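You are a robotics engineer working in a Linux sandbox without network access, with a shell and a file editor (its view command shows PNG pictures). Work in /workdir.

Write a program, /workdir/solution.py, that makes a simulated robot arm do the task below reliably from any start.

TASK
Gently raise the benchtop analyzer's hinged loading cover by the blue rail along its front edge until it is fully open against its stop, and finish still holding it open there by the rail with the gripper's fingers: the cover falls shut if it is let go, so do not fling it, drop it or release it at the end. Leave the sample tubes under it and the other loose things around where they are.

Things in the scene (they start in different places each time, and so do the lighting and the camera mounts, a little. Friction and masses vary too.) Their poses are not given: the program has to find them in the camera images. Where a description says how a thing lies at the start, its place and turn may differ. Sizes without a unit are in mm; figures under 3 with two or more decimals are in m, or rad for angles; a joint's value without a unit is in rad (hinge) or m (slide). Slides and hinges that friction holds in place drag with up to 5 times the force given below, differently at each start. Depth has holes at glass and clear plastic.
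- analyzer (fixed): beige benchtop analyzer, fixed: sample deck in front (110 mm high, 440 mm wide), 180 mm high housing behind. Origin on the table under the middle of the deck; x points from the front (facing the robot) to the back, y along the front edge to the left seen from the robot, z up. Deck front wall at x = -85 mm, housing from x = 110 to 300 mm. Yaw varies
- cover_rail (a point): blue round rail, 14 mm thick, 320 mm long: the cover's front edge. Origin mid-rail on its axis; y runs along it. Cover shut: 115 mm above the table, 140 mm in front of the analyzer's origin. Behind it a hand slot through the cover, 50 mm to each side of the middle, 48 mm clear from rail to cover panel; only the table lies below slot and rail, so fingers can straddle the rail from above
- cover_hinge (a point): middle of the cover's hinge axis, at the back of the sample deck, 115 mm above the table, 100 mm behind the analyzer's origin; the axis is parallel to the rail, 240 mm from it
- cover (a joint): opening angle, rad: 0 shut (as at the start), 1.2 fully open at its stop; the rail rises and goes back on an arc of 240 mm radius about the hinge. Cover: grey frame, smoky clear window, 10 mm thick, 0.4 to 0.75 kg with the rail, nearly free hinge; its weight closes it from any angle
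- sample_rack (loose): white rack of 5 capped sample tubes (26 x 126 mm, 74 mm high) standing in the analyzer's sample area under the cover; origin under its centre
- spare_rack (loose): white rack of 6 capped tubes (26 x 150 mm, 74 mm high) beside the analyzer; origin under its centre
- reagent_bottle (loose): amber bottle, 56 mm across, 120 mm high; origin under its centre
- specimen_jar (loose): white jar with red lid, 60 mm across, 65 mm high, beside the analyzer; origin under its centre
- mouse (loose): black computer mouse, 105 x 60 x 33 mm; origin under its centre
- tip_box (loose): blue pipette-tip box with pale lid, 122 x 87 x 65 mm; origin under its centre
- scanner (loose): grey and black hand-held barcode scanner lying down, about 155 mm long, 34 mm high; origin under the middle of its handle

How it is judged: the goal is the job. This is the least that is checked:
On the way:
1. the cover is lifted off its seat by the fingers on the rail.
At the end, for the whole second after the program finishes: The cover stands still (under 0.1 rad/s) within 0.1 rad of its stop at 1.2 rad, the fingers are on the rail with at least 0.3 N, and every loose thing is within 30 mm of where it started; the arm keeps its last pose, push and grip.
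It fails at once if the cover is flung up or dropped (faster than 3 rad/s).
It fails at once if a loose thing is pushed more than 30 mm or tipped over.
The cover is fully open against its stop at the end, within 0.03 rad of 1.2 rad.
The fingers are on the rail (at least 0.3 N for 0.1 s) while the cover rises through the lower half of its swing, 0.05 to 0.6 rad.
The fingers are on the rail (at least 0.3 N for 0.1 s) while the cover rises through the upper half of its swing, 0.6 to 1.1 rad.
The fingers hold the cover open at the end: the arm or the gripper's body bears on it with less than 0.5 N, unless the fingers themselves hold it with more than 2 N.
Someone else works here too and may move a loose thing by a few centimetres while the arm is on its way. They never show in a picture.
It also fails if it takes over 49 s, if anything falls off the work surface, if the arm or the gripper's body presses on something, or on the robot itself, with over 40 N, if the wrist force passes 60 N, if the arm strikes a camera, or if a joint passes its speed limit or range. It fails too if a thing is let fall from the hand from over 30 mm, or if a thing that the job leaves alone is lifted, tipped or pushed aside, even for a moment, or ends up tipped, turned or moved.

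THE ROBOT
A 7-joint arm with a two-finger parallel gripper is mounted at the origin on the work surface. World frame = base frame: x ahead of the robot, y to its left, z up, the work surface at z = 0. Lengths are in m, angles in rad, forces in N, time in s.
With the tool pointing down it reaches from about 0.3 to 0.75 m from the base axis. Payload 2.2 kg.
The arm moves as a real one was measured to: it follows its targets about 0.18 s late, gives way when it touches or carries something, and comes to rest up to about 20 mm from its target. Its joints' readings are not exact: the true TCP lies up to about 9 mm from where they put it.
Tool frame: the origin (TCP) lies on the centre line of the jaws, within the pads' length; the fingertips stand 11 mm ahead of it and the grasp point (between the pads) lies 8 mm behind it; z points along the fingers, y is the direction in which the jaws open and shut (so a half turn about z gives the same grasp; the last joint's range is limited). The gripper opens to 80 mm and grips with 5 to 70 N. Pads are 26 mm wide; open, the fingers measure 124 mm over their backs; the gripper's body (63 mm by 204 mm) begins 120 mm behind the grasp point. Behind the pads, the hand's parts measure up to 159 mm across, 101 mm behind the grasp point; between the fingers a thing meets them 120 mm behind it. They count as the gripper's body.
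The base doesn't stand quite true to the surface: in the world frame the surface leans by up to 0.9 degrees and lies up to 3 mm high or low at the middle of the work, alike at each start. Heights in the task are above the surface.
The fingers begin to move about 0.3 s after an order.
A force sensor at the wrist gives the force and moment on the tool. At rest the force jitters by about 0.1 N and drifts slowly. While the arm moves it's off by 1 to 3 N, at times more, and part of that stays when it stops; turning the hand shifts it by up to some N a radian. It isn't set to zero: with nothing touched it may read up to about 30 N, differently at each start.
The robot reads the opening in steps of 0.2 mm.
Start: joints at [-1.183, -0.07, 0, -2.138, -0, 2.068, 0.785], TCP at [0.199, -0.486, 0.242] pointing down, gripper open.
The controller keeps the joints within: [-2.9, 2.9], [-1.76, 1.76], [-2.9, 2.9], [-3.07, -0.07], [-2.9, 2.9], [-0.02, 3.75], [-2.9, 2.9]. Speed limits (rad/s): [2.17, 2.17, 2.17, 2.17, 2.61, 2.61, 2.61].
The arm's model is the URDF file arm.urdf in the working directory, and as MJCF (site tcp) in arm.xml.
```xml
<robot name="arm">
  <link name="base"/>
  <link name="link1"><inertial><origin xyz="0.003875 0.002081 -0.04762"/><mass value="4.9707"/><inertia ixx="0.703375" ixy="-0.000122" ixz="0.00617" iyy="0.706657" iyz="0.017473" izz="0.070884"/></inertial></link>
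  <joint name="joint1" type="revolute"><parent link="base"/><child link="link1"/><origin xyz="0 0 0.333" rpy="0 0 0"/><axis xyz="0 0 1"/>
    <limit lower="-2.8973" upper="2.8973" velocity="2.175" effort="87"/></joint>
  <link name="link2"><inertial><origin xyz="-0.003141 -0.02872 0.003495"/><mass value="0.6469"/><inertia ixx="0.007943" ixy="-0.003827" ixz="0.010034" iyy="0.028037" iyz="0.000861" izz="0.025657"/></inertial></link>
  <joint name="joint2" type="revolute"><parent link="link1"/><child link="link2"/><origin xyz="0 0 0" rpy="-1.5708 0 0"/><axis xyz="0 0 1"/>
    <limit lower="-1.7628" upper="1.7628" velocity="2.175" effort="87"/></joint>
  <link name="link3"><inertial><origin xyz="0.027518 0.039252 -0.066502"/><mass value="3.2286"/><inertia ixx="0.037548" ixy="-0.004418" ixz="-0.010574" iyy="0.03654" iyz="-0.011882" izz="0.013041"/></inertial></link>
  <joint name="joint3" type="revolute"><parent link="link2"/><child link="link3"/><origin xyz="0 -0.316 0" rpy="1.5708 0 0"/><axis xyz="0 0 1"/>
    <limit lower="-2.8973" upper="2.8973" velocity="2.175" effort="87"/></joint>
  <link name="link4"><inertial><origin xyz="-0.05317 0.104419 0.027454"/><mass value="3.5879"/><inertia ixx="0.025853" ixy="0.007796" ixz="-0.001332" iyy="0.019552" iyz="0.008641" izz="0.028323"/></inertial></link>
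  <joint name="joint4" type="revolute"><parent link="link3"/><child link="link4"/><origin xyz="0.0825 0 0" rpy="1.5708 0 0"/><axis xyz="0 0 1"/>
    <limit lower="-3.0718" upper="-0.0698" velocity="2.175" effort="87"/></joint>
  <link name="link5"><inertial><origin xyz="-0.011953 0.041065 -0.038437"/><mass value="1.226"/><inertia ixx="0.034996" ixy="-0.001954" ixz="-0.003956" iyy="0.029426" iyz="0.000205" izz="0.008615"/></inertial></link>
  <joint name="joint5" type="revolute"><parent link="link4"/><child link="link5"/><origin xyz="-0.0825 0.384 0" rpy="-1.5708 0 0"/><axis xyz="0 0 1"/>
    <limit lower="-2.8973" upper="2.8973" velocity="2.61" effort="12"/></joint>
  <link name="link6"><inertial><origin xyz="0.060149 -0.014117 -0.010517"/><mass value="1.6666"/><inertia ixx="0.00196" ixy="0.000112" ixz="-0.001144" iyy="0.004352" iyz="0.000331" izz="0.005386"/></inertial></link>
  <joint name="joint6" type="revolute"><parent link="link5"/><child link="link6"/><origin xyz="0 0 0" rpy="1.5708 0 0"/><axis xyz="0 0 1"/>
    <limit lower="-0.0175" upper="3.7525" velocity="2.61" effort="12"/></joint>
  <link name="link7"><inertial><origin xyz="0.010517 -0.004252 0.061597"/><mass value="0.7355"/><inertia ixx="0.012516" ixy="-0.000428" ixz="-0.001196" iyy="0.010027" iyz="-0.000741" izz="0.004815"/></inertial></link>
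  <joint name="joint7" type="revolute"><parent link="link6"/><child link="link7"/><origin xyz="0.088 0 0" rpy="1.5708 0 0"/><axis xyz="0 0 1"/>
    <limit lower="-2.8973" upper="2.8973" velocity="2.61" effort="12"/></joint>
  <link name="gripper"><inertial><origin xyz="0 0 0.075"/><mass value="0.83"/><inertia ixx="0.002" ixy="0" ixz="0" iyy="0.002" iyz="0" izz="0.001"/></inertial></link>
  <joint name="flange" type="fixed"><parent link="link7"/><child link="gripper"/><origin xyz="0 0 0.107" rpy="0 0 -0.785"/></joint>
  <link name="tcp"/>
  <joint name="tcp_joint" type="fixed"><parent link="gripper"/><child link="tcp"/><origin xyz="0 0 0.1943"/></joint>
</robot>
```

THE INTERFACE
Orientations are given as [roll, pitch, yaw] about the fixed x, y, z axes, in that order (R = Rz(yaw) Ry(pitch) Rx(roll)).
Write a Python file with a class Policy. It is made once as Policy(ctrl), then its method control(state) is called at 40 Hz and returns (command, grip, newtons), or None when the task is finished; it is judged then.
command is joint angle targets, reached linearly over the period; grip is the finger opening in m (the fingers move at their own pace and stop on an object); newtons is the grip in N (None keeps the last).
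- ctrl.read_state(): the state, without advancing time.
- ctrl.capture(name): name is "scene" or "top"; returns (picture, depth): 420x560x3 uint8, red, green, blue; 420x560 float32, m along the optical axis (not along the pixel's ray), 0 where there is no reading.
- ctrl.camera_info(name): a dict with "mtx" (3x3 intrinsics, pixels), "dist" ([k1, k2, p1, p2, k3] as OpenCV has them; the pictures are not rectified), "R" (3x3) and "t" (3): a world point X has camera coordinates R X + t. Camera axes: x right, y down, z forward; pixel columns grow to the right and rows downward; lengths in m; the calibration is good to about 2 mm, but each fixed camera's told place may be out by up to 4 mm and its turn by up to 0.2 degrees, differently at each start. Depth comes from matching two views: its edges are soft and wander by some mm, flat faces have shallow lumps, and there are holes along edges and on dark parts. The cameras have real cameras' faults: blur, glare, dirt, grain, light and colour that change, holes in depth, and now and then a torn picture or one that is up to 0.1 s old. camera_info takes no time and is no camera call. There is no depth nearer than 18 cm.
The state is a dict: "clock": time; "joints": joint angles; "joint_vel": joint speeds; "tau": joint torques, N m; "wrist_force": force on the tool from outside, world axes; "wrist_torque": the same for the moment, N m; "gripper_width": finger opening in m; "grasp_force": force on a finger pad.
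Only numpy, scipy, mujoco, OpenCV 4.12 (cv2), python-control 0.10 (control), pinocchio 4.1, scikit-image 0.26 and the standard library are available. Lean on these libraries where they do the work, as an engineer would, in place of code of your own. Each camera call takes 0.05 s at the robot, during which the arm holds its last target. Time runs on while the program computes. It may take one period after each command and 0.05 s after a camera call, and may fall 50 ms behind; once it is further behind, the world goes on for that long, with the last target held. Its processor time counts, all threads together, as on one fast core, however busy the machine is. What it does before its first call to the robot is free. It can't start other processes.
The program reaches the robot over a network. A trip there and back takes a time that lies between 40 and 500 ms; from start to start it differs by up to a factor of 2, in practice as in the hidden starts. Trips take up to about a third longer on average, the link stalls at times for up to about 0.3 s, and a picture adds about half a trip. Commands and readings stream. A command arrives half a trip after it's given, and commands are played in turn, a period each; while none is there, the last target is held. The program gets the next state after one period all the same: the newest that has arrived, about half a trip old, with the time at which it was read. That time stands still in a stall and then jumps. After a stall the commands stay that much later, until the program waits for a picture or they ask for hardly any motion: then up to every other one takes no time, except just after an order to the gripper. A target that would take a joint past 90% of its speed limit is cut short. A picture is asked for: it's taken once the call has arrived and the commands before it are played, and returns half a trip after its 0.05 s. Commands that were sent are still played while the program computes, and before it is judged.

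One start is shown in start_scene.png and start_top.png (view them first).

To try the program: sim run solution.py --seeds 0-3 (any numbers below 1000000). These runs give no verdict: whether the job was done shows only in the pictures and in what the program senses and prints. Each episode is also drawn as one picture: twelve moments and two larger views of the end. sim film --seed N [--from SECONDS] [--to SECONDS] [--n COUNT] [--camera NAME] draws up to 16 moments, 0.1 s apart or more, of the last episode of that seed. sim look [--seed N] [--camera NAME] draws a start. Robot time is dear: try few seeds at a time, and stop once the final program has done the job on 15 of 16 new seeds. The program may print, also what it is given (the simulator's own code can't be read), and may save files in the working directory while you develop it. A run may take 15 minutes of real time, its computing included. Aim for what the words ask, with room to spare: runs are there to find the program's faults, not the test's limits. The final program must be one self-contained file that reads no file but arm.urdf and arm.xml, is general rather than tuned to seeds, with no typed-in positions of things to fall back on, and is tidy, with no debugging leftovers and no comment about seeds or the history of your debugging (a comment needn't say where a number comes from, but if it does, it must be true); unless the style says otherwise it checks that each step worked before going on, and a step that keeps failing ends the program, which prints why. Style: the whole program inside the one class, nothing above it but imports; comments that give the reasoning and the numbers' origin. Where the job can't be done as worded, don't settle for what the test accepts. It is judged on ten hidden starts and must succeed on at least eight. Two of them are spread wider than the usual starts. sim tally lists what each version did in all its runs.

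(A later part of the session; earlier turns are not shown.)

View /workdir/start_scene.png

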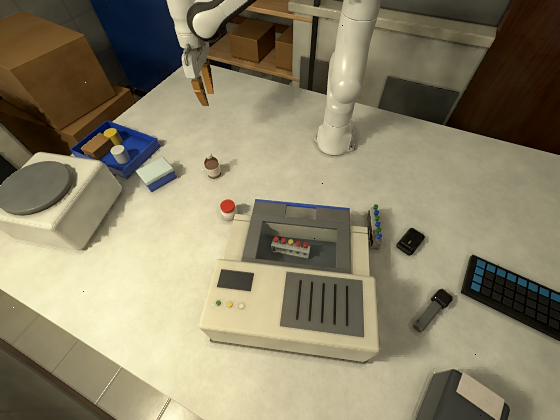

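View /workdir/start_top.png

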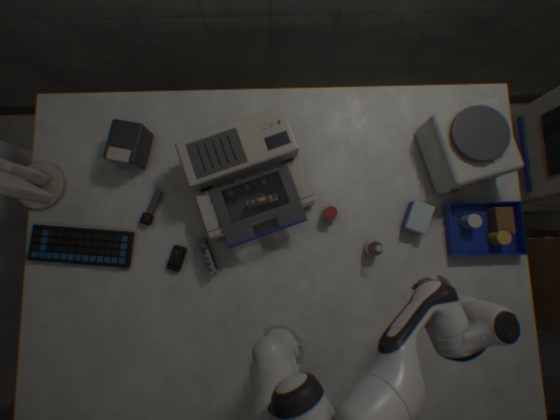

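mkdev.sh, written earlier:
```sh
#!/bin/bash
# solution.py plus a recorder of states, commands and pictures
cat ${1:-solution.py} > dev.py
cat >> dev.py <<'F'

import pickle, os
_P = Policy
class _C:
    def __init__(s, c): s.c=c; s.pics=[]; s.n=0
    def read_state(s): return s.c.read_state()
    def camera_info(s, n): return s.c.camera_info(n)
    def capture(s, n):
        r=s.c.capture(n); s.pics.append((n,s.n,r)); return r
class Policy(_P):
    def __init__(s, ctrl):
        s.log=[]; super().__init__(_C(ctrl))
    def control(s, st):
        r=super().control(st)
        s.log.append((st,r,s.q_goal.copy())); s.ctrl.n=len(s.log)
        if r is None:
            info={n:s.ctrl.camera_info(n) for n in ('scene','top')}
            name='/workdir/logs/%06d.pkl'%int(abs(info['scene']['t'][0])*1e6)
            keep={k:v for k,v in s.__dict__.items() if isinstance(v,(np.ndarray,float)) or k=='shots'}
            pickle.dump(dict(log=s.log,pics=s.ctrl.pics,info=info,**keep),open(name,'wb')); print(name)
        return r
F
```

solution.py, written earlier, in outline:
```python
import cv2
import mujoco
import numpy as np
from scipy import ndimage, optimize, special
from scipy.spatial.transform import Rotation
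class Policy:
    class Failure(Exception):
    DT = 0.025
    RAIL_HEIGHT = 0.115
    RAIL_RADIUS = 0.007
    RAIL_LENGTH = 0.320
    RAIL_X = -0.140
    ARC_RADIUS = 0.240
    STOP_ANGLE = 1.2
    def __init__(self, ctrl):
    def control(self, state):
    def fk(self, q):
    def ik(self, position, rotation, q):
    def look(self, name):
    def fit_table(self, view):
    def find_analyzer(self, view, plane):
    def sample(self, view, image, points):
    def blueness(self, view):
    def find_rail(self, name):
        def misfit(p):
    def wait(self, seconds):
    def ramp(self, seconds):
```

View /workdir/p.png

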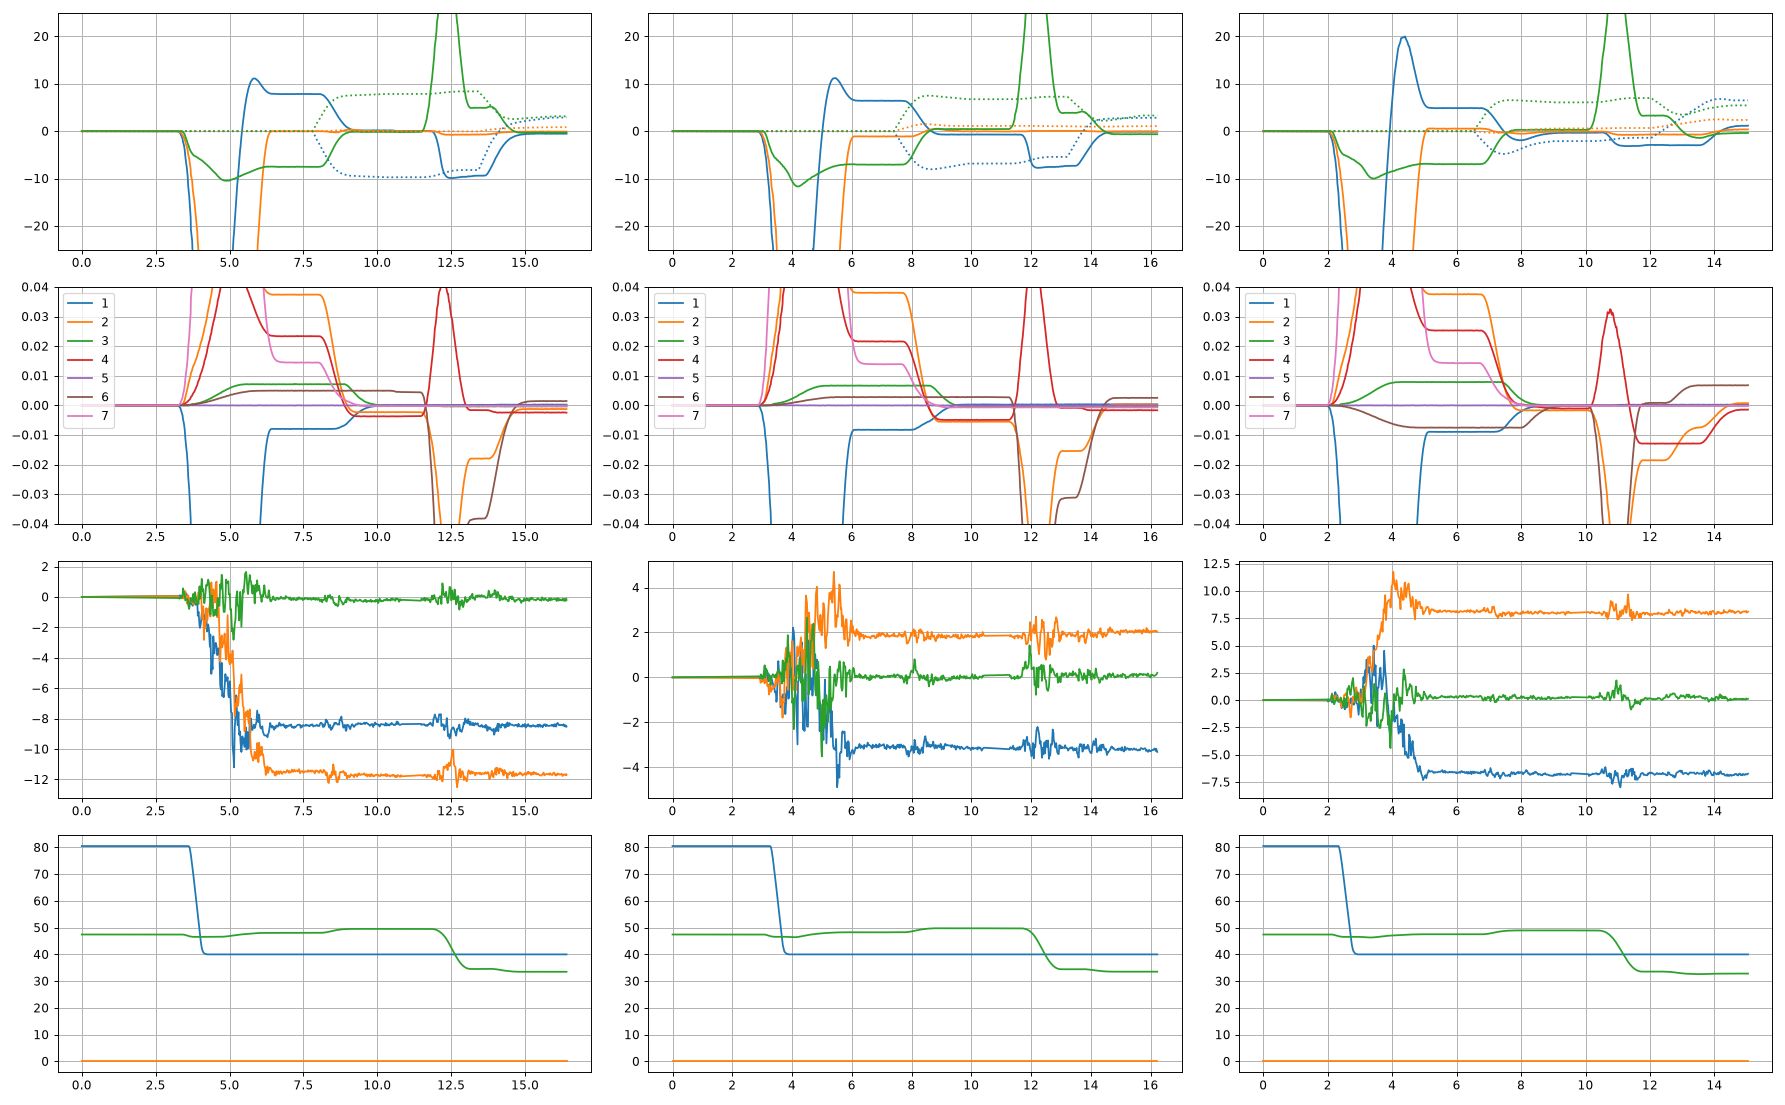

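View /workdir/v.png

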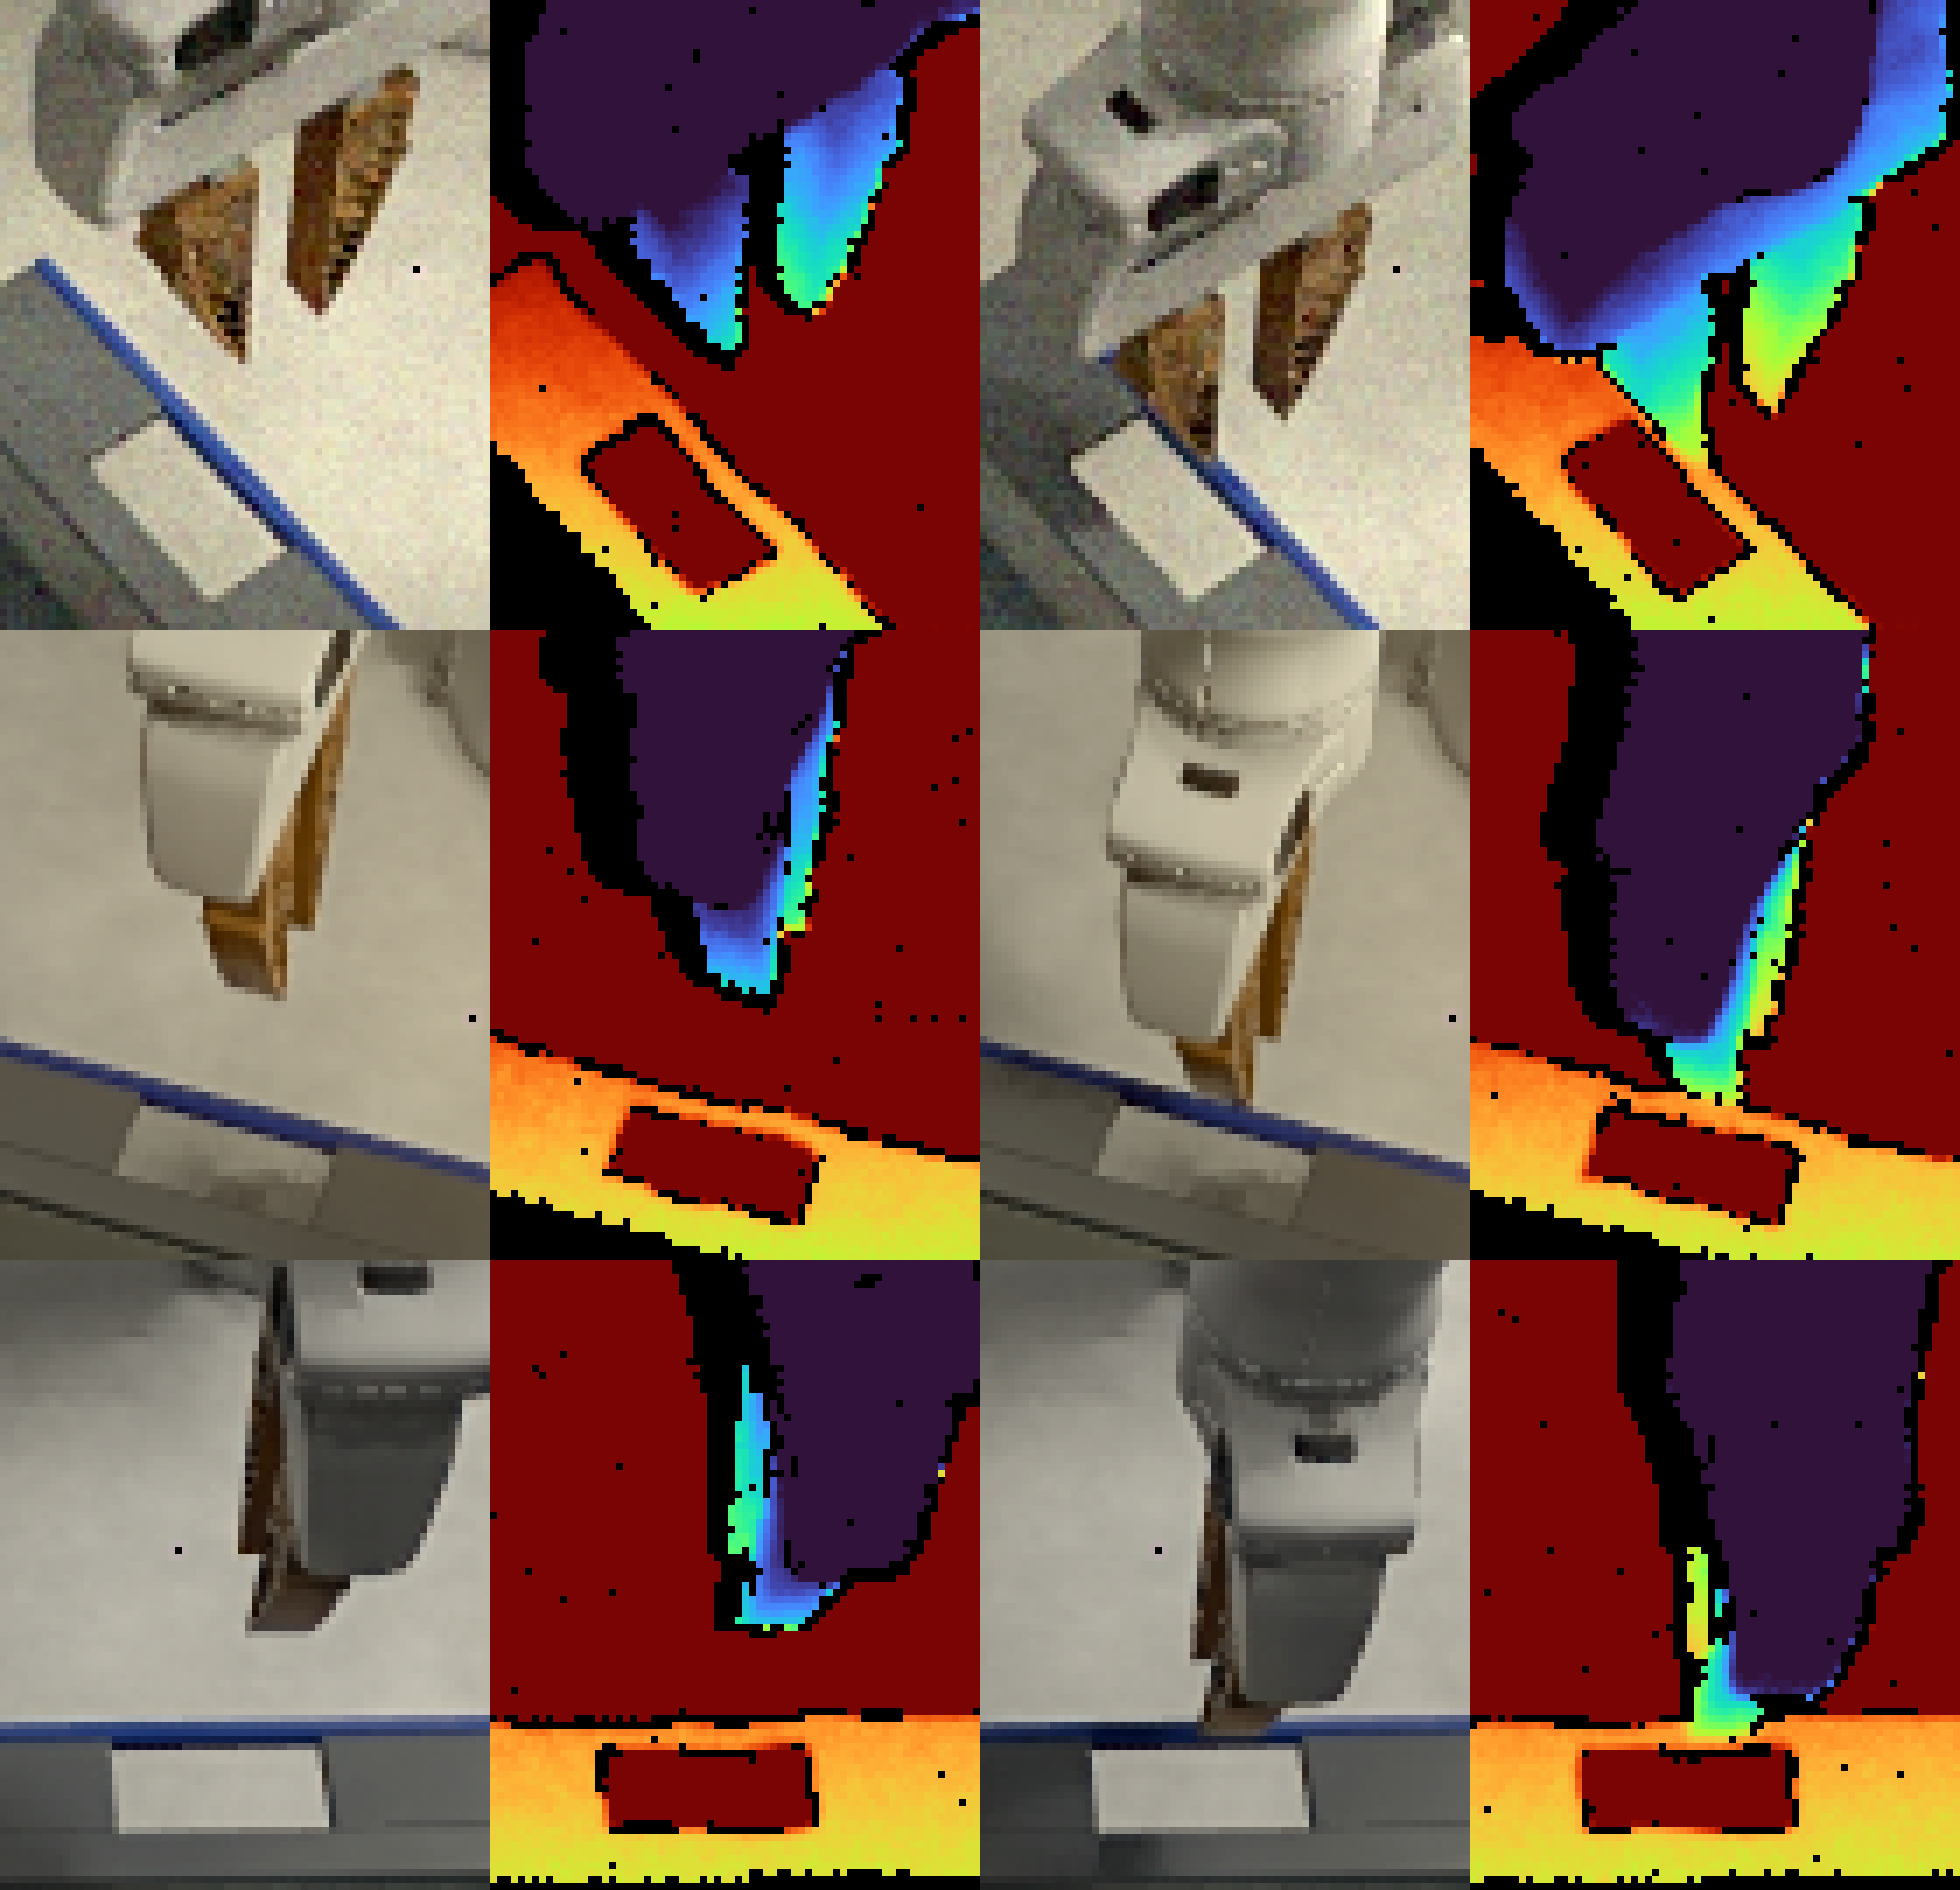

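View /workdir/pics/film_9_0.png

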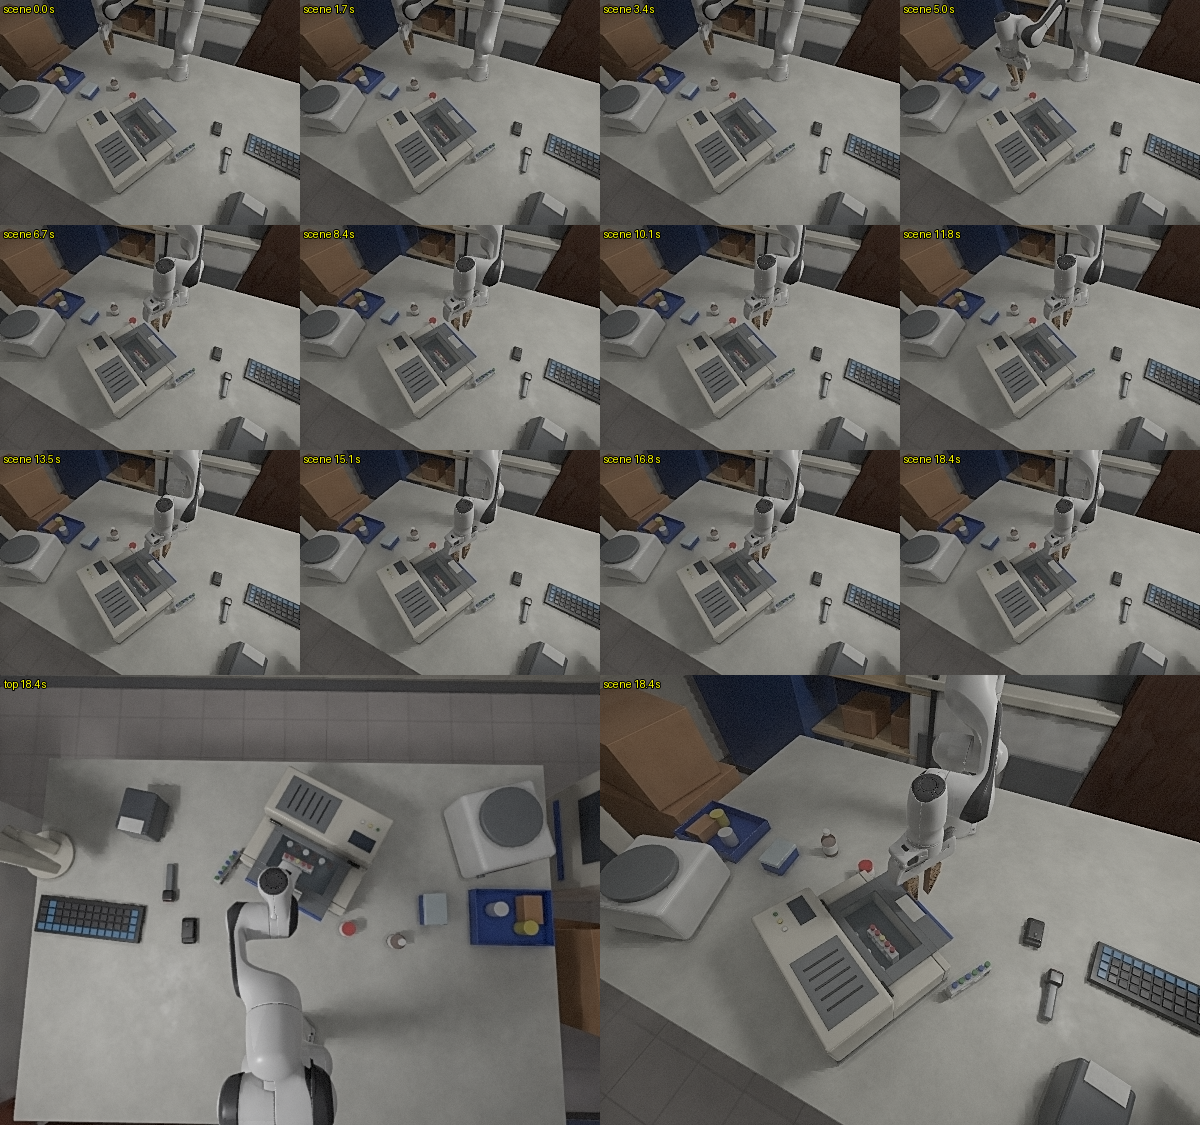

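```bash
cd /workdir; cat > v3.py <<'E'
import pickle,glob,cv2,numpy as np,matplotlib; matplotlib.use('Agg'); import matplotlib.pyplot as plt,mujoco
m=mujoco.MjModel.from_xml_path('arm.xml'); dd=mujoco.MjData(m)
def fk(q):
    dd.qpos[:]=q; mujoco.mj_kinematics(m,dd); return dd.site_xpos[0].copy(),dd.site_xmat[0].reshape(3,3).copy()
def rays(I):
    vv,uu=np.mgrid[:420,:560]
    n=cv2.undistortPoints(np.stack([uu,vv],-1).reshape(-1,1,2).astype(np.float32),I['mtx'],I['dist']).reshape(420,560,2)
    return np.dstack([n,np.ones((420,560))])@I['R'], -I['R'].T@I['t']
fig,ax=plt.subplots(3,4,figsize=(22,16))
for k,f in enumerate(sorted(glob.glob('logs/*'))):
    d=pickle.load(open(f,'rb'))['shots']; D,C=rays(d['info'])
    for j,(st,sc,tp) in enumerate(d['shots']):
        p,R=fk(st['joints'])
        for im,dep in sc:
            P=((C+D*dep[...,None])-p)@R*1e3; mk=(dep>0)&(abs(P[...,0])<50)&(abs(P[...,1])<110)&(P[...,2]<70)&(P[...,2]>-130)
            c=np.clip(im[mk]/200,0,1)
            ax[k,2*j].scatter(P[mk][:,1],-P[mk][:,2],c=c,s=10); ax[k,2*j+1].scatter(P[mk][:,0],-P[mk][:,2],c=c,s=10)
        for a in ax[k,2*j:2*j+2]: a.set_aspect('equal'); a.grid(); a.axhline(-11,c='r')
        for s in (-1,1): ax[k,2*j].axvline(20*s,c='r'); ax[k,2*j+1].axvline(13*s,c='r')
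plt.tight_layout(); plt.savefig('p.png',dpi=85)
E
python v3.py
```

View /workdir/p.png

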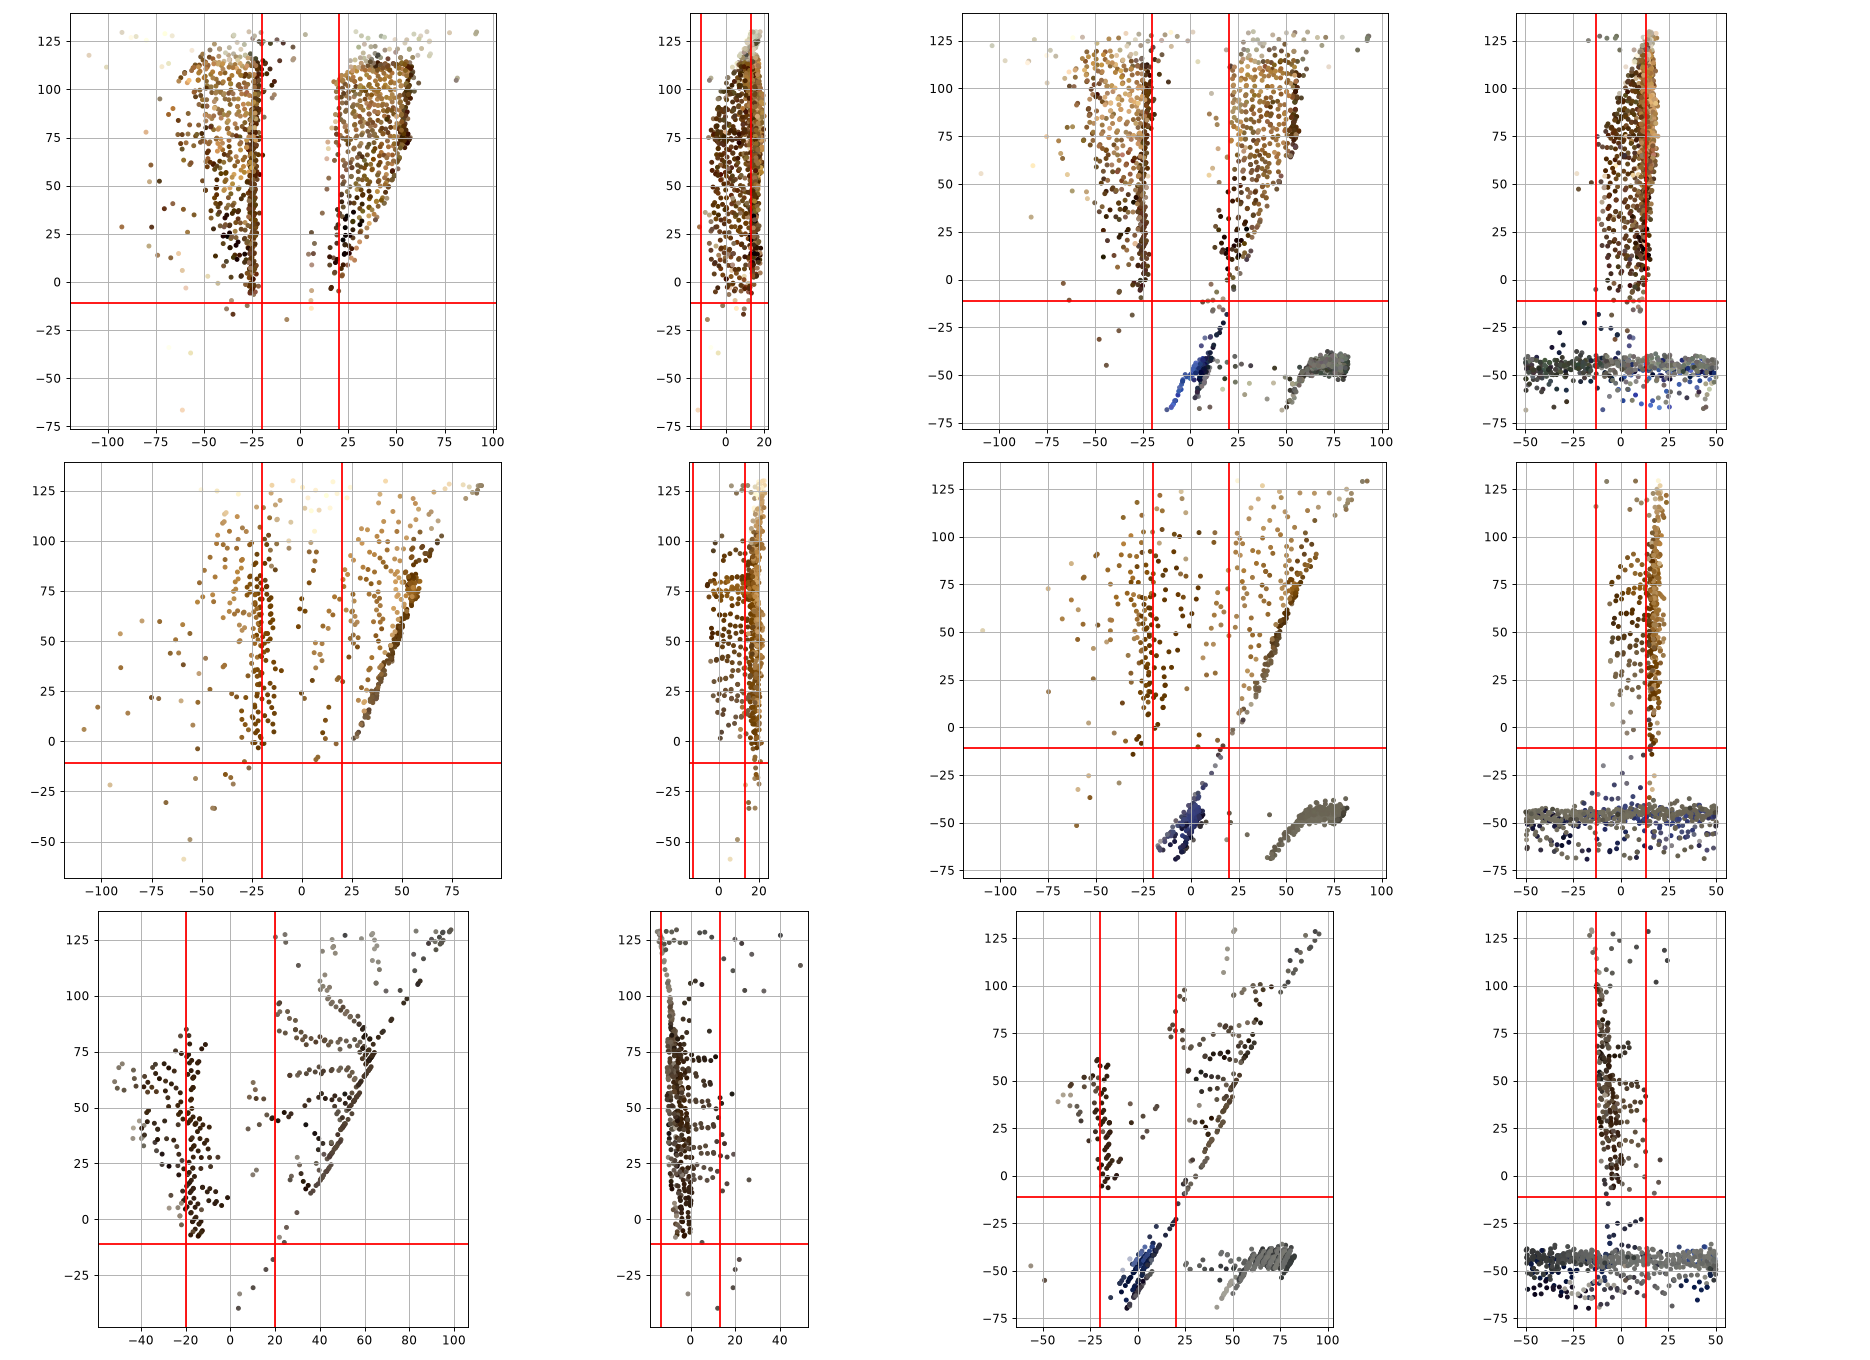

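```bash
cd /workdir; mkdir -p old; mv logs/* old/; cat > solution.py <<'E'
from collections import deque

import cv2
import mujoco
import numpy as np
from scipy import ndimage, optimize, special
from scipy.spatial.transform import Rotation


class Policy:
    """Open the analyzer's cover by its rail and hold it against the stop.

    Both cameras locate the rail. A light touch on the cover's frame ties its height to the arm's
    own readings. The fingers then straddle and pinch the rail and carry it round the hinge,
    yielding to any force that does not turn the cover, until they feel the stop.

    The hand keeps one orientation from the touch to the end. The round rail simply turns between
    the pads, and the force sensor's offset, which shifts as the hand turns, stays put.

    Every motion is a generator that yields once per control period. Units: m, rad, N, s.
    """

    class Failure(Exception):
        """A step could not be completed; the message says why."""

    # Sizes from the task description.
    DT = 0.025
    RAIL_HEIGHT = 0.115
    RAIL_LENGTH = 0.320
    RAIL_THICKNESS = 0.014
    RAIL_X = -0.140              # in the analyzer's frame
    COVER_TOP = 0.005            # above the rail's axis: half the cover's thickness
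    ARC_RADIUS = 0.240
    STOP_ANGLE = 1.2
    FINGERTIP = 0.011            # ahead of the TCP

    # The open rail is high and far away. Pointing the fingers a little away from the robot brings
    # the wrist 0.09 m nearer the base, so that the elbow stays bent at the end of the arc.
    TILT = 0.3
    # Puts the slot-side finger mid-slot, and leaves 15 mm between each pad and the rail.
    STRADDLE = 0.044
    # Rail axis to fingertips. Turning by 1.2 rad, the rail can roll 8 mm towards the tips, so it
    # starts 6 mm deeper than the grasp point (19 mm from the tips).
    BITE = 0.025
    # The rail bears at most about 5 N of the cover's weight: enough down to a friction of 0.15.
    GRIP = 25.0
    # Push on the stop: well above the cover's weight there (under 2 N) plus sensor error (3 N).
    HOLD_PUSH = 8.0
    FORCE_LIMIT = 25.0           # give up well short of the 40 N and 60 N limits
    # A reading trails its command by the arm's 0.18 s and a network trip.
    LAG = 0.35
    # Loop gains, low enough to be stable with that lag.
    TRIM_GAIN = 1.5              # 1/s
    YIELD_GAIN = 0.0008          # m/s per N

    def __init__(self, ctrl):
        cv2.setNumThreads(1)
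        self.ctrl = ctrl
        self.model = mujoco.MjModel.from_xml_path("arm.xml")
        self.data = mujoco.MjData(self.model)
        self.rays = {}
        self.state = ctrl.read_state()
        self.q_goal = np.array(self.state["joints"])
        self.q_trim = np.zeros(7)    # added to the goal to cancel joint friction and sag
        self.past_goals = deque([self.q_goal], maxlen=round(self.LAG / self.DT))
        self.forces = deque(maxlen=16)
        self.force_zero = np.zeros(3)
        self.opening = 0.08
        self.steps = self.job()

    def control(self, state):
        self.state = state
        self.forces.append(state["wrist_force"])
        try:
            next(self.steps)
        except StopIteration:
            return None
        except self.Failure as why:
            # The arm keeps its pose and grip, so a cover that is already raised stays held.
            print(f"Giving up at {state['clock']:.1f} s: {why}")
            return None
        self.past_goals.append(self.q_goal)
        return self.q_goal + self.q_trim, self.opening, self.GRIP

    # ------------------------------------------------------------------ the job

    def job(self):
        sightings = self.locate_rail()
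        rail = np.mean([s["rail"] for s in sightings.values()], axis=0)
        axes = Rotation.from_matrix([s["axes"] for s in sightings.values()]).mean().as_matrix()
        self.back, self.left, self.up = axes.T
        self.pointing = np.sin(self.TILT) * self.back - np.cos(self.TILT) * self.up
        # Of the two equal grasps, this one leaves the last joint near the middle of its range.
        self.hand = np.column_stack([-self.left, np.cross(self.left, self.pointing), self.pointing])

        rail = yield from self.touch_cover(rail)
        yield from self.grasp_rail(rail)
        yield from self.raise_cover()
        yield from self.seat_on_stop()
        self.confirm_open(sightings)

    def touch_cover(self, rail):
        """Return the rail's position with its height as the arm's readings have it.

        Those may be 9 mm out, too much for a bite that has to stay on the short pads.
        """
        # The flat frame beside the hand slot, 40 mm clear of the slot's end.
        spot = rail + 0.03 * self.back + 0.09 * self.left + (self.COVER_TOP + self.FINGERTIP) * self.up
        self.opening = 0.002
        # Swing over at the start height, which clears everything on the bench.
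        yield from self.swing_to(spot + 0.11 * self.up, 3.0)
        yield from self.move_to(spot + 0.025 * self.up, 1.3)
        yield from self.settle()
        self.force_zero = np.mean(self.forces, axis=0)
        speed = 0.012
        for height in np.arange(0.025, -0.030, -speed * self.DT):
            self.aim(spot + height * self.up)
            yield
            if self.force() @ self.up > 3.0:
                error = (self.tcp() - spot) @ self.up
                if abs(error) > 0.018:
                    raise self.Failure(f"touched something {error * 1000:.0f} mm off the cover's height")
                print(f"Cover felt {error * 1000:+.1f} mm from where it was seen")
                yield from self.move_to(spot + (error + 0.025) * self.up, 0.8)
                return rail + error * self.up
        raise self.Failure("felt no cover where the cameras saw it")

    def grasp_rail(self, rail):
        """Slide the open fingers over the rail and pinch it; back out and retry if that fails."""
        for _ in range(3):
            grasp = rail + (self.BITE - self.FINGERTIP) * self.pointing
            above = grasp - 0.055 * self.pointing
            self.opening = self.STRADDLE
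            yield from self.move_to(above, 1.4)
            yield from self.settle()
            self.force_zero = np.mean(self.forces, axis=0)
            if (yield from self.move_to(grasp, 2.0, max_force=6.0)):
                yield from self.settle()
                yield from self.pinch()
                if self.holding():
                    return
                trouble = f"the fingers closed to {self.state['gripper_width'] * 1000:.0f} mm, not on the rail"
                self.opening = self.STRADDLE
                yield from self.wait(0.8)
            else:
                # The wedge-shaped fingers and the round rail push the hand towards the free side.
                trouble = "the fingers met something on their way past the rail"
                rail = rail + 0.008 * np.sign(self.force() @ self.back) * self.back
            print("Backing out:", trouble)
            yield from self.move_to(above, 1.0)
        raise self.Failure(trouble)

    def pinch(self):
        """Close slowly, letting the first pad that touches centre the hand on the rail."""
        goal, jaws = self.fk(self.q_goal)[0], self.hand[:, 1]
        for s in np.linspace(0, 1, round(2.0 / self.DT)):
            self.opening = self.STRADDLE * max(0.0, 1 - 2 * s)
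            goal += self.YIELD_GAIN * self.DT * (self.force() @ jaws) * jaws
            self.aim(goal, held=True)
            yield

    def raise_cover(self):
        """Carry the rail along its arc to just short of the stop, at under 0.3 rad/s."""
        # With the hand's orientation fixed, the TCP's path is the rail's arc, merely shifted.
        self.pivot = self.tcp() + self.ARC_RADIUS * self.back
        self.give = self.fk(self.q_goal)[0] - self.tcp()
        self.lead_angle = 0.0
        for s in np.linspace(0, 1, round(8.0 / self.DT)):
            self.lead_angle = (self.STOP_ANGLE - 0.06) * (1 - np.cos(np.pi * s)) / 2
            yield from self.follow_arc()

    def seat_on_stop(self):
        """Creep on until the push is steady at HOLD_PUSH and the cover has stopped moving."""
        recent = deque(maxlen=round(1.0 / self.DT))
        for _ in range(round(10.0 / self.DT)):
            angle = self.cover_angle()
            push = -self.force() @ self.tangent(angle)
            speed = np.clip(2 * self.YIELD_GAIN * (self.HOLD_PUSH - push), -0.01, 0.01)
            self.lead_angle += speed * self.DT / self.ARC_RADIUS
            yield from self.follow_arc()
            recent.append((angle, push))
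            angles, pushes = np.transpose(recent)
            if len(recent) == recent.maxlen and np.ptp(angles) < 0.004 and pushes.min() > self.HOLD_PUSH - 2:
                # 0.07 rad is 17 mm: what the readings' error and the rail's rolling can explain.
                if abs(angle - self.STOP_ANGLE) > 0.07:
                    raise self.Failure(f"the cover is stuck at {angle:.2f} rad")
                print(f"Stop felt at {angle:.3f} rad, pushing with {push:.1f} N")
                yield from self.wait(0.5)
                return
        raise self.Failure(f"felt no stop; the cover is at {angle:.2f} rad")

    def confirm_open(self, sightings):
        """Check the grip once more, and the cover's angle with the cameras."""
        if not self.holding():
            raise self.Failure("the rail slipped out of the fingers")
        angles = [a for name, shut in sightings.items() if (a := self.see_cover_angle(name, shut)) is not None]
        if not angles:
            print("Holding the cover against its stop; no camera had a view to confirm it")
        elif abs(np.mean(angles) - self.STOP_ANGLE) > 0.05:
            raise self.Failure(f"the cameras see the cover at {np.mean(angles):.2f} rad, not at its stop")
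        else:
            print("Holding the cover open; the cameras see it at", np.round(angles, 3), "rad")

    # ------------------------------------------------------------------ the cover's arc

    def radial(self, angle):
        return np.sin(angle) * self.up - np.cos(angle) * self.back

    def tangent(self, angle):
        return np.cos(angle) * self.up + np.sin(angle) * self.back

    def cover_angle(self):
        spoke = self.tcp() - self.pivot
        return np.arctan2(spoke @ self.up, -spoke @ self.back)

    def follow_arc(self):
        """One period of pulling towards lead_angle. Force across the arc only strains hinge and
        grip, so the goal gives way to it."""
        if not self.holding():
            raise self.Failure("the rail slipped out of the fingers")
        force, angle = self.force(), self.cover_angle()
        if np.linalg.norm(force) > self.FORCE_LIMIT:
            raise self.Failure(f"{np.linalg.norm(force):.0f} N on the hand at {angle:.2f} rad")
        along = self.tangent(angle)
        self.give += self.YIELD_GAIN * self.DT * (force - (force @ along) * along)
        self.aim(self.pivot + self.ARC_RADIUS * self.radial(self.lead_angle) + self.give, held=True)
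        yield

    # ------------------------------------------------------------------ the arm

    def fk(self, q):
        """TCP position, orientation and Jacobian."""
        self.data.qpos[:] = q
        mujoco.mj_kinematics(self.model, self.data)
        mujoco.mj_comPos(self.model, self.data)
        site, jacobian = self.data.site("tcp"), np.zeros((6, 7))
        mujoco.mj_jacSite(self.model, self.data, jacobian[:3], jacobian[3:], site.id)
        return site.xpos.copy(), site.xmat.reshape(3, 3).copy(), jacobian

    def ik(self, position, q):
        """Newton's method from q. Joint 3 is left alone, which keeps the elbow upright."""
        q, free = q.copy(), [0, 1, 3, 4, 5, 6]
        for _ in range(50):
            reached, rotation, jacobian = self.fk(q)
            error = np.r_[position - reached, Rotation.from_matrix(self.hand @ rotation.T).as_rotvec()]
            if np.linalg.norm(error) < 2e-5:
                low, high = self.model.jnt_range.T
                if np.all((q > low + 0.08) & (q < high - 0.08)):
                    return q
                break
            step = np.linalg.lstsq(jacobian[:, free], error, rcond=1e-4)[0]
            q[free] += step * min(1.0, 0.3 / np.abs(step).max())
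        raise self.Failure(f"{np.round(position, 3)} is out of reach")

    def tcp(self):
        return self.fk(self.state["joints"])[0]

    def force(self):
        """Force on the hand from outside, averaged over 0.1 s."""
        return np.mean(list(self.forces)[-4:], axis=0) - self.force_zero

    def holding(self):
        return abs(self.state["gripper_width"] - self.RAIL_THICKNESS) < 0.005 and self.state["grasp_force"] > 2.0

    def aim(self, position, held=False):
        """Set the goal, and integrate the error left by the goal that the readings answer to.

        While the rail is held it dictates the TCP's position, and integrating that part of the
        error would only wind up force; the hand's orientation is still corrected.
        """
        self.q_goal = self.ik(position, self.q_goal)
        error = self.past_goals[0] - self.state["joints"]
        if held:
            jacobian = self.fk(self.q_goal)[2]
            error -= np.linalg.pinv(jacobian)[:, :3] @ jacobian[:3] @ error
        # Friction and sag amount to some 0.04 rad; the clips keep a network stall from winding up.
        self.q_trim = np.clip(self.q_trim + self.TRIM_GAIN * self.DT * np.clip(error, -0.03, 0.03), -0.1, 0.1)

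    def ramp(self, seconds):
        """Minimum-jerk progress from 0 to 1, one value per period."""
        t = np.linspace(0, 1, round(seconds / self.DT) + 1)[1:]
        return t ** 3 * (10 - 15 * t + 6 * t * t)

    def wait(self, seconds):
        for _ in range(round(seconds / self.DT)):
            yield

    def swing_to(self, position, seconds):
        """Long move in joint space."""
        start, seed = self.q_goal, self.q_goal.copy()
        seed[0] = np.arctan2(position[1], position[0])
        end = self.ik(position, seed)
        for s in self.ramp(seconds):
            self.q_goal = start + s * (end - start)
            yield

    def move_to(self, position, seconds, max_force=np.inf):
        """Straight move; returns False if it was cut short by more than max_force."""
        start = self.fk(self.q_goal)[0]
        for s in self.ramp(seconds):
            self.aim(start + s * (position - start))
            yield
            if np.linalg.norm(self.force()) > max_force:
                return False
        return True

    def settle(self):
        """Stay until the readings have been within 2 mm of the goal for 0.3 s, or 2 s at most."""
        goal, near = self.fk(self.q_goal)[0], 0
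        for _ in range(round(2.0 / self.DT)):
            self.aim(goal)
            yield
            distance = np.linalg.norm(self.tcp() - goal)
            near = near + 1 if distance < 0.002 else 0
            if near * self.DT > 0.3:
                return
        if distance > 0.008:
            raise self.Failure(f"the arm stays {distance * 1000:.0f} mm from its goal")

    # ------------------------------------------------------------------ the cameras

    def locate_rail(self):
        """Sight the shut rail, by camera name. Two sightings must agree, which exposes a torn
        picture: one from each camera or, if one camera keeps failing, two from the other."""
        earlier = {}
        for attempt in range(4):
            found = {name: s for name in ("scene", "top") if (s := self.sight_rail(name))}
            if len(found) == 2 and self.agree(*found.values()):
                return found
            if len(found) == 1 and attempt > 0:
                (name, sighting), = found.items()
                if name in earlier and self.agree(sighting, earlier[name]):
                    return found
            earlier.update(found)
        raise self.Failure("the cameras found no rail that they agree on")

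    def agree(self, a, b):
        # Each camera may be out by 4 mm plus 0.2 degrees over about 1.2 m.
        return np.linalg.norm(a["rail"] - b["rail"]) < 0.016 and np.abs(a["axes"] - b["axes"]).max() < 0.03

    def sight_rail(self, name):
        """The rail's middle and the analyzer's axes from one picture, or None.

        Other things are blue too, so the analyzer is first found by its shape in the depth image.
        """
        picture, depth = self.ctrl.capture(name)
        points = self.point_cloud(name, depth)
        x, y, z = points.T
        bench = (abs(z) < 0.03) & (np.hypot(x, y) < 0.9) & (x > 0.15)
        if bench.sum() < 2000:
            return None
        plane = self.fit_plane(points[bench][::8])
        match, origin, yaw = self.match_analyzer(points[:, :2], z - points[:, :2] @ plane[:2] - plane[2])
        if match < 0.45:     # a clear view gives 0.7 to 0.8: the window and the slot never match
            return None

        def at_rail_height(xy):
            return np.concatenate([xy, (xy @ plane[:2] + plane[2] + self.RAIL_HEIGHT)[..., None]], axis=-1)

        # Depth is soft at edges and colour is not, so the fine fit is of a blurred blue bar to the
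        # picture, resampled at the rail's known height: u across the rail, v along it.
        back, left = np.array([np.cos(yaw), np.sin(yaw)]), np.array([-np.sin(yaw), np.cos(yaw)])
        guess = origin + self.RAIL_X * back
        u, v = np.meshgrid(np.arange(-0.04, 0.041, 0.002), np.arange(-0.2, 0.201, 0.004), indexing="ij")
        white = np.median(picture[depth > 0][bench][::8], axis=0)    # the bench shows the light's colour
        blue = self.blueness(name, picture / white, at_rail_height(guess + u[..., None] * back + v[..., None] * left))

        def misfit(parameters):
            du, dv, slope, width, contrast, floor = parameters
            bar = np.exp(-0.5 * ((u - du + slope * (v - dv)) / width) ** 2)
            bar *= special.expit((self.RAIL_LENGTH / 2 - abs(v - dv)) / 0.002)
            return (floor + contrast * bar - blue).ravel()

        start = [u[blue.mean(axis=1).argmax(), 0], 0, 0, 0.006, 0.5, 0]
        fit = optimize.least_squares(misfit, start, x_scale=[0.005, 0.005, 0.03, 0.003, 0.3, 0.1], max_nfev=25)
        du, dv, slope, width, contrast, _ = fit.x
        if np.mean(fit.fun ** 2) > 0.6 * blue.var() or contrast < 0.08 or abs(width) > self.RAIL_THICKNESS:
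            return None
        yaw += np.arctan(slope)
        lean = Rotation.from_rotvec([plane[1], -plane[0], 0])
        return {"rail": at_rail_height(guess + du * back + dv * left), "white": white,
                "axes": (lean * Rotation.from_euler("z", yaw)).as_matrix()}

    def see_cover_angle(self, name, shut):
        """The angle at which this camera sees the rail, or None. Measuring from the same camera's
        sighting of the shut rail cancels most of its calibration error."""
        picture, _ = self.ctrl.capture(name)
        back, left, up = shut["axes"].T
        angles = np.arange(0.8, 1.5, 0.004)
        arc = shut["rail"] + self.ARC_RADIUS * (np.outer(1 - np.cos(angles), back) + np.outer(np.sin(angles), up))
        along = np.linspace(-0.15, 0.15, 61)
        blue = self.blueness(name, picture / shut["white"], arc[:, None] + np.outer(along, left)).mean(axis=1)
        blue -= np.median(blue)
        if blue.max() < 0.08:
            return None
        peaks, _ = ndimage.label(blue > blue.max() / 2)
        peak = peaks == peaks[blue.argmax()]
        return np.average(angles[peak], weights=blue[peak])

    def point_cloud(self, name, depth):
        """World points of the pixels that have a depth."""
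        info = self.ctrl.camera_info(name)
        if name not in self.rays:
            rows, columns = np.indices(depth.shape, np.float32)
            flat = cv2.undistortPoints(np.dstack([columns, rows]).reshape(-1, 1, 2), info["mtx"], info["dist"])
            self.rays[name] = cv2.convertPointsToHomogeneous(flat)[:, 0] @ info["R"]
        valid = depth.ravel() > 0
        return self.rays[name][valid] * depth.reshape(-1, 1)[valid] - info["R"].T @ info["t"]

    def fit_plane(self, points):
        """(a, b, c) of z = a x + b y + c, shedding the points that lie off the plane."""
        basis, z = np.c_[points[:, :2], np.ones(len(points))], points[:, 2]
        keep = np.ones(len(z), bool)
        for tolerance in (0.015, 0.008, 0.005, 0.005):
            plane = np.linalg.lstsq(basis[keep], z[keep], rcond=None)[0]
            keep = abs(basis @ plane - z) < tolerance
        return plane

    def match_analyzer(self, xy, height):
        """Best (score, origin, yaw) of the analyzer's plan view in a map of three levels: bench,
        deck with cover, housing. Holes in the depth count neither for nor against."""
        cell, corner, shape, half = 0.0125, np.array([-0.2, -0.9]), (120, 144), 31
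        index = np.round((xy - corner) / cell).astype(int)
        inside = ((index >= 0) & (index < shape)).all(axis=1)
        seen = np.zeros((*shape, 3), np.float32)
        for layer, level in enumerate((0.0, self.RAIL_HEIGHT, 0.180)):
            i, j = index[inside & (abs(height - level) < 0.015)].T
            seen[i, j, layer] = 1
        grid_x, grid_y = (np.indices((2 * half + 1,) * 2) - half) * cell
        matches = []
        for yaw in np.linspace(-1.2, 1.2, 35):     # any yaw at which the front faces the robot
            x = grid_x * np.cos(yaw) + grid_y * np.sin(yaw)
            y = grid_y * np.cos(yaw) - grid_x * np.sin(yaw)
            housing = (x > 0.110) & (x < 0.300) & (abs(y) < 0.220)
            deck = (x <= 0.110) & ((x > -0.085) & (abs(y) < 0.220) | (x > -0.147) & (abs(y) < 0.160))
            body = (housing | deck).astype(int)
            template = np.dstack([-body, 2 * deck - body, 2 * housing - body]).astype(np.float32)
            score = cv2.matchTemplate(seen, template, cv2.TM_CCORR) / body.sum()
            best = np.unravel_index(score.argmax(), score.shape)
            matches.append((score[best], corner + (np.array(best) + half) * cell, yaw))
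        return max(matches, key=lambda match: match[0])

    def blueness(self, name, picture, points):
        """How blue a white-balanced picture is at world points; the 0.2 quiets grain in the dark."""
        info = self.ctrl.camera_info(name)
        pixels, _ = cv2.projectPoints(points.reshape(-1, 3), cv2.Rodrigues(info["R"])[0], info["t"],
                                      info["mtx"], info["dist"])
        r, g, b = (ndimage.map_coordinates(picture[..., c], pixels[:, 0, ::-1].T, order=1) for c in range(3))
        return ((b - (r + g) / 2) / ((r + g + b) / 3 + 0.2)).reshape(points.shape[:-1])
E
cat > off.py <<'E'
import pickle,glob,time,numpy as np
from solution import Policy
class C:
    def __init__(s,d): s.d=d
    def read_state(s): return s.d['st']
    def camera_info(s,n): return s.d[n+'_info']
    def capture(s,n): return s.d[n][0]
for f in sorted(glob.glob('data/*')):
    p=Policy(C(pickle.load(open(f,'rb'))))
    t=time.process_time(); r=p.locate_rail(); print([(k,v['rail'].round(4),v['axes'][:,0].round(3)) for k,v in r.items()],round(time.process_time()-t,2))
E
OMP_NUM_THREADS=1 python off.py && ./mkdev.sh && sim run dev.py --seeds 0-2
```

```text
[('scene', array([ 0.4414, -0.0238,  0.1157]), array([ 0.973, -0.23 ,  0.005])), ('top', array([ 0.4416, -0.0249,  0.114 ]), array([ 0.973, -0.232,  0.003]))] 1.44
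[('scene', array([0.4967, 0.0318, 0.1177]), array([ 0.884, -0.468,  0.   ])), ('top', array([0.4973, 0.0326, 0.1182]), array([ 0.883, -0.47 ,  0.001]))] 1.44
[('scene', array([0.463 , 0.1185, 0.1159]), array([0.884, 0.468, 0.008])), ('top', array([0.458 , 0.1231, 0.1131]), array([0.884, 0.468, 0.009]))] 1.47
[('scene', array([ 0.4482, -0.0079,  0.1175]), array([0.984, 0.178, 0.005])), ('top', array([ 0.4538, -0.0073,  0.1192]), array([0.984, 0.175, 0.007]))] 1.4
[('scene', array([0.5558, 0.08  , 0.1195]), array([ 0.962, -0.274,  0.003])), ('top', array([0.5535, 0.0836, 0.1163]), array([ 0.96 , -0.281,  0.001]))] 1.44
[('scene', array([0.4777, 0.0139, 0.12  ]), array([1.   , 0.027, 0.004])), ('top', array([0.4771, 0.0172, 0.1158]), array([1.   , 0.021, 0.005]))] 1.47
seed 0: ran (2.68 s, 1.0 s of it while the program computed)
  peaks (forces smoothed over 0.04 s; joint_speed as a share of its limit): {'wrist_N': 0.07, 'joint_speed': 0.0}
  printed:
    Giving up at 0.0 s: [0.565 0.097 0.245] is out of reach
    /workdir/logs/234755.pkl
seed 1: ran (34.22 s, 0.85 s of it while the program computed)
  peaks (forces smoothed over 0.04 s; joint_speed as a share of its limit): {'wrist_N': 11.18, 'joint_speed': 0.47}
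  printed:
    Cover felt +2.8 mm from where it was seen
    Stop felt at 1.199 rad, pushing with 6.2 N
    Holding the cover open; the cameras see it at [1.208 1.202] rad
    /workdir/logs/266142.pkl
seed 2: ran (36.02 s, 0.91 s of it while the program computed)
  peaks (forces smoothed over 0.04 s; joint_speed as a share of its limit): {'wrist_N': 8.65, 'joint_speed': 0.39}
  printed:
    Cover felt -1.5 mm from where it was seen
    Stop felt at 1.197 rad, pushing with 6.1 N
    Holding the cover open; the cameras see it at [1.212 1.198] rad
    /workdir/logs/246628.pkl
seed 1 drawn, picture: /workdir/pics/film_12_1.png
seed 2 drawn, picture: /workdir/pics/film_12_2.png
3 run
```

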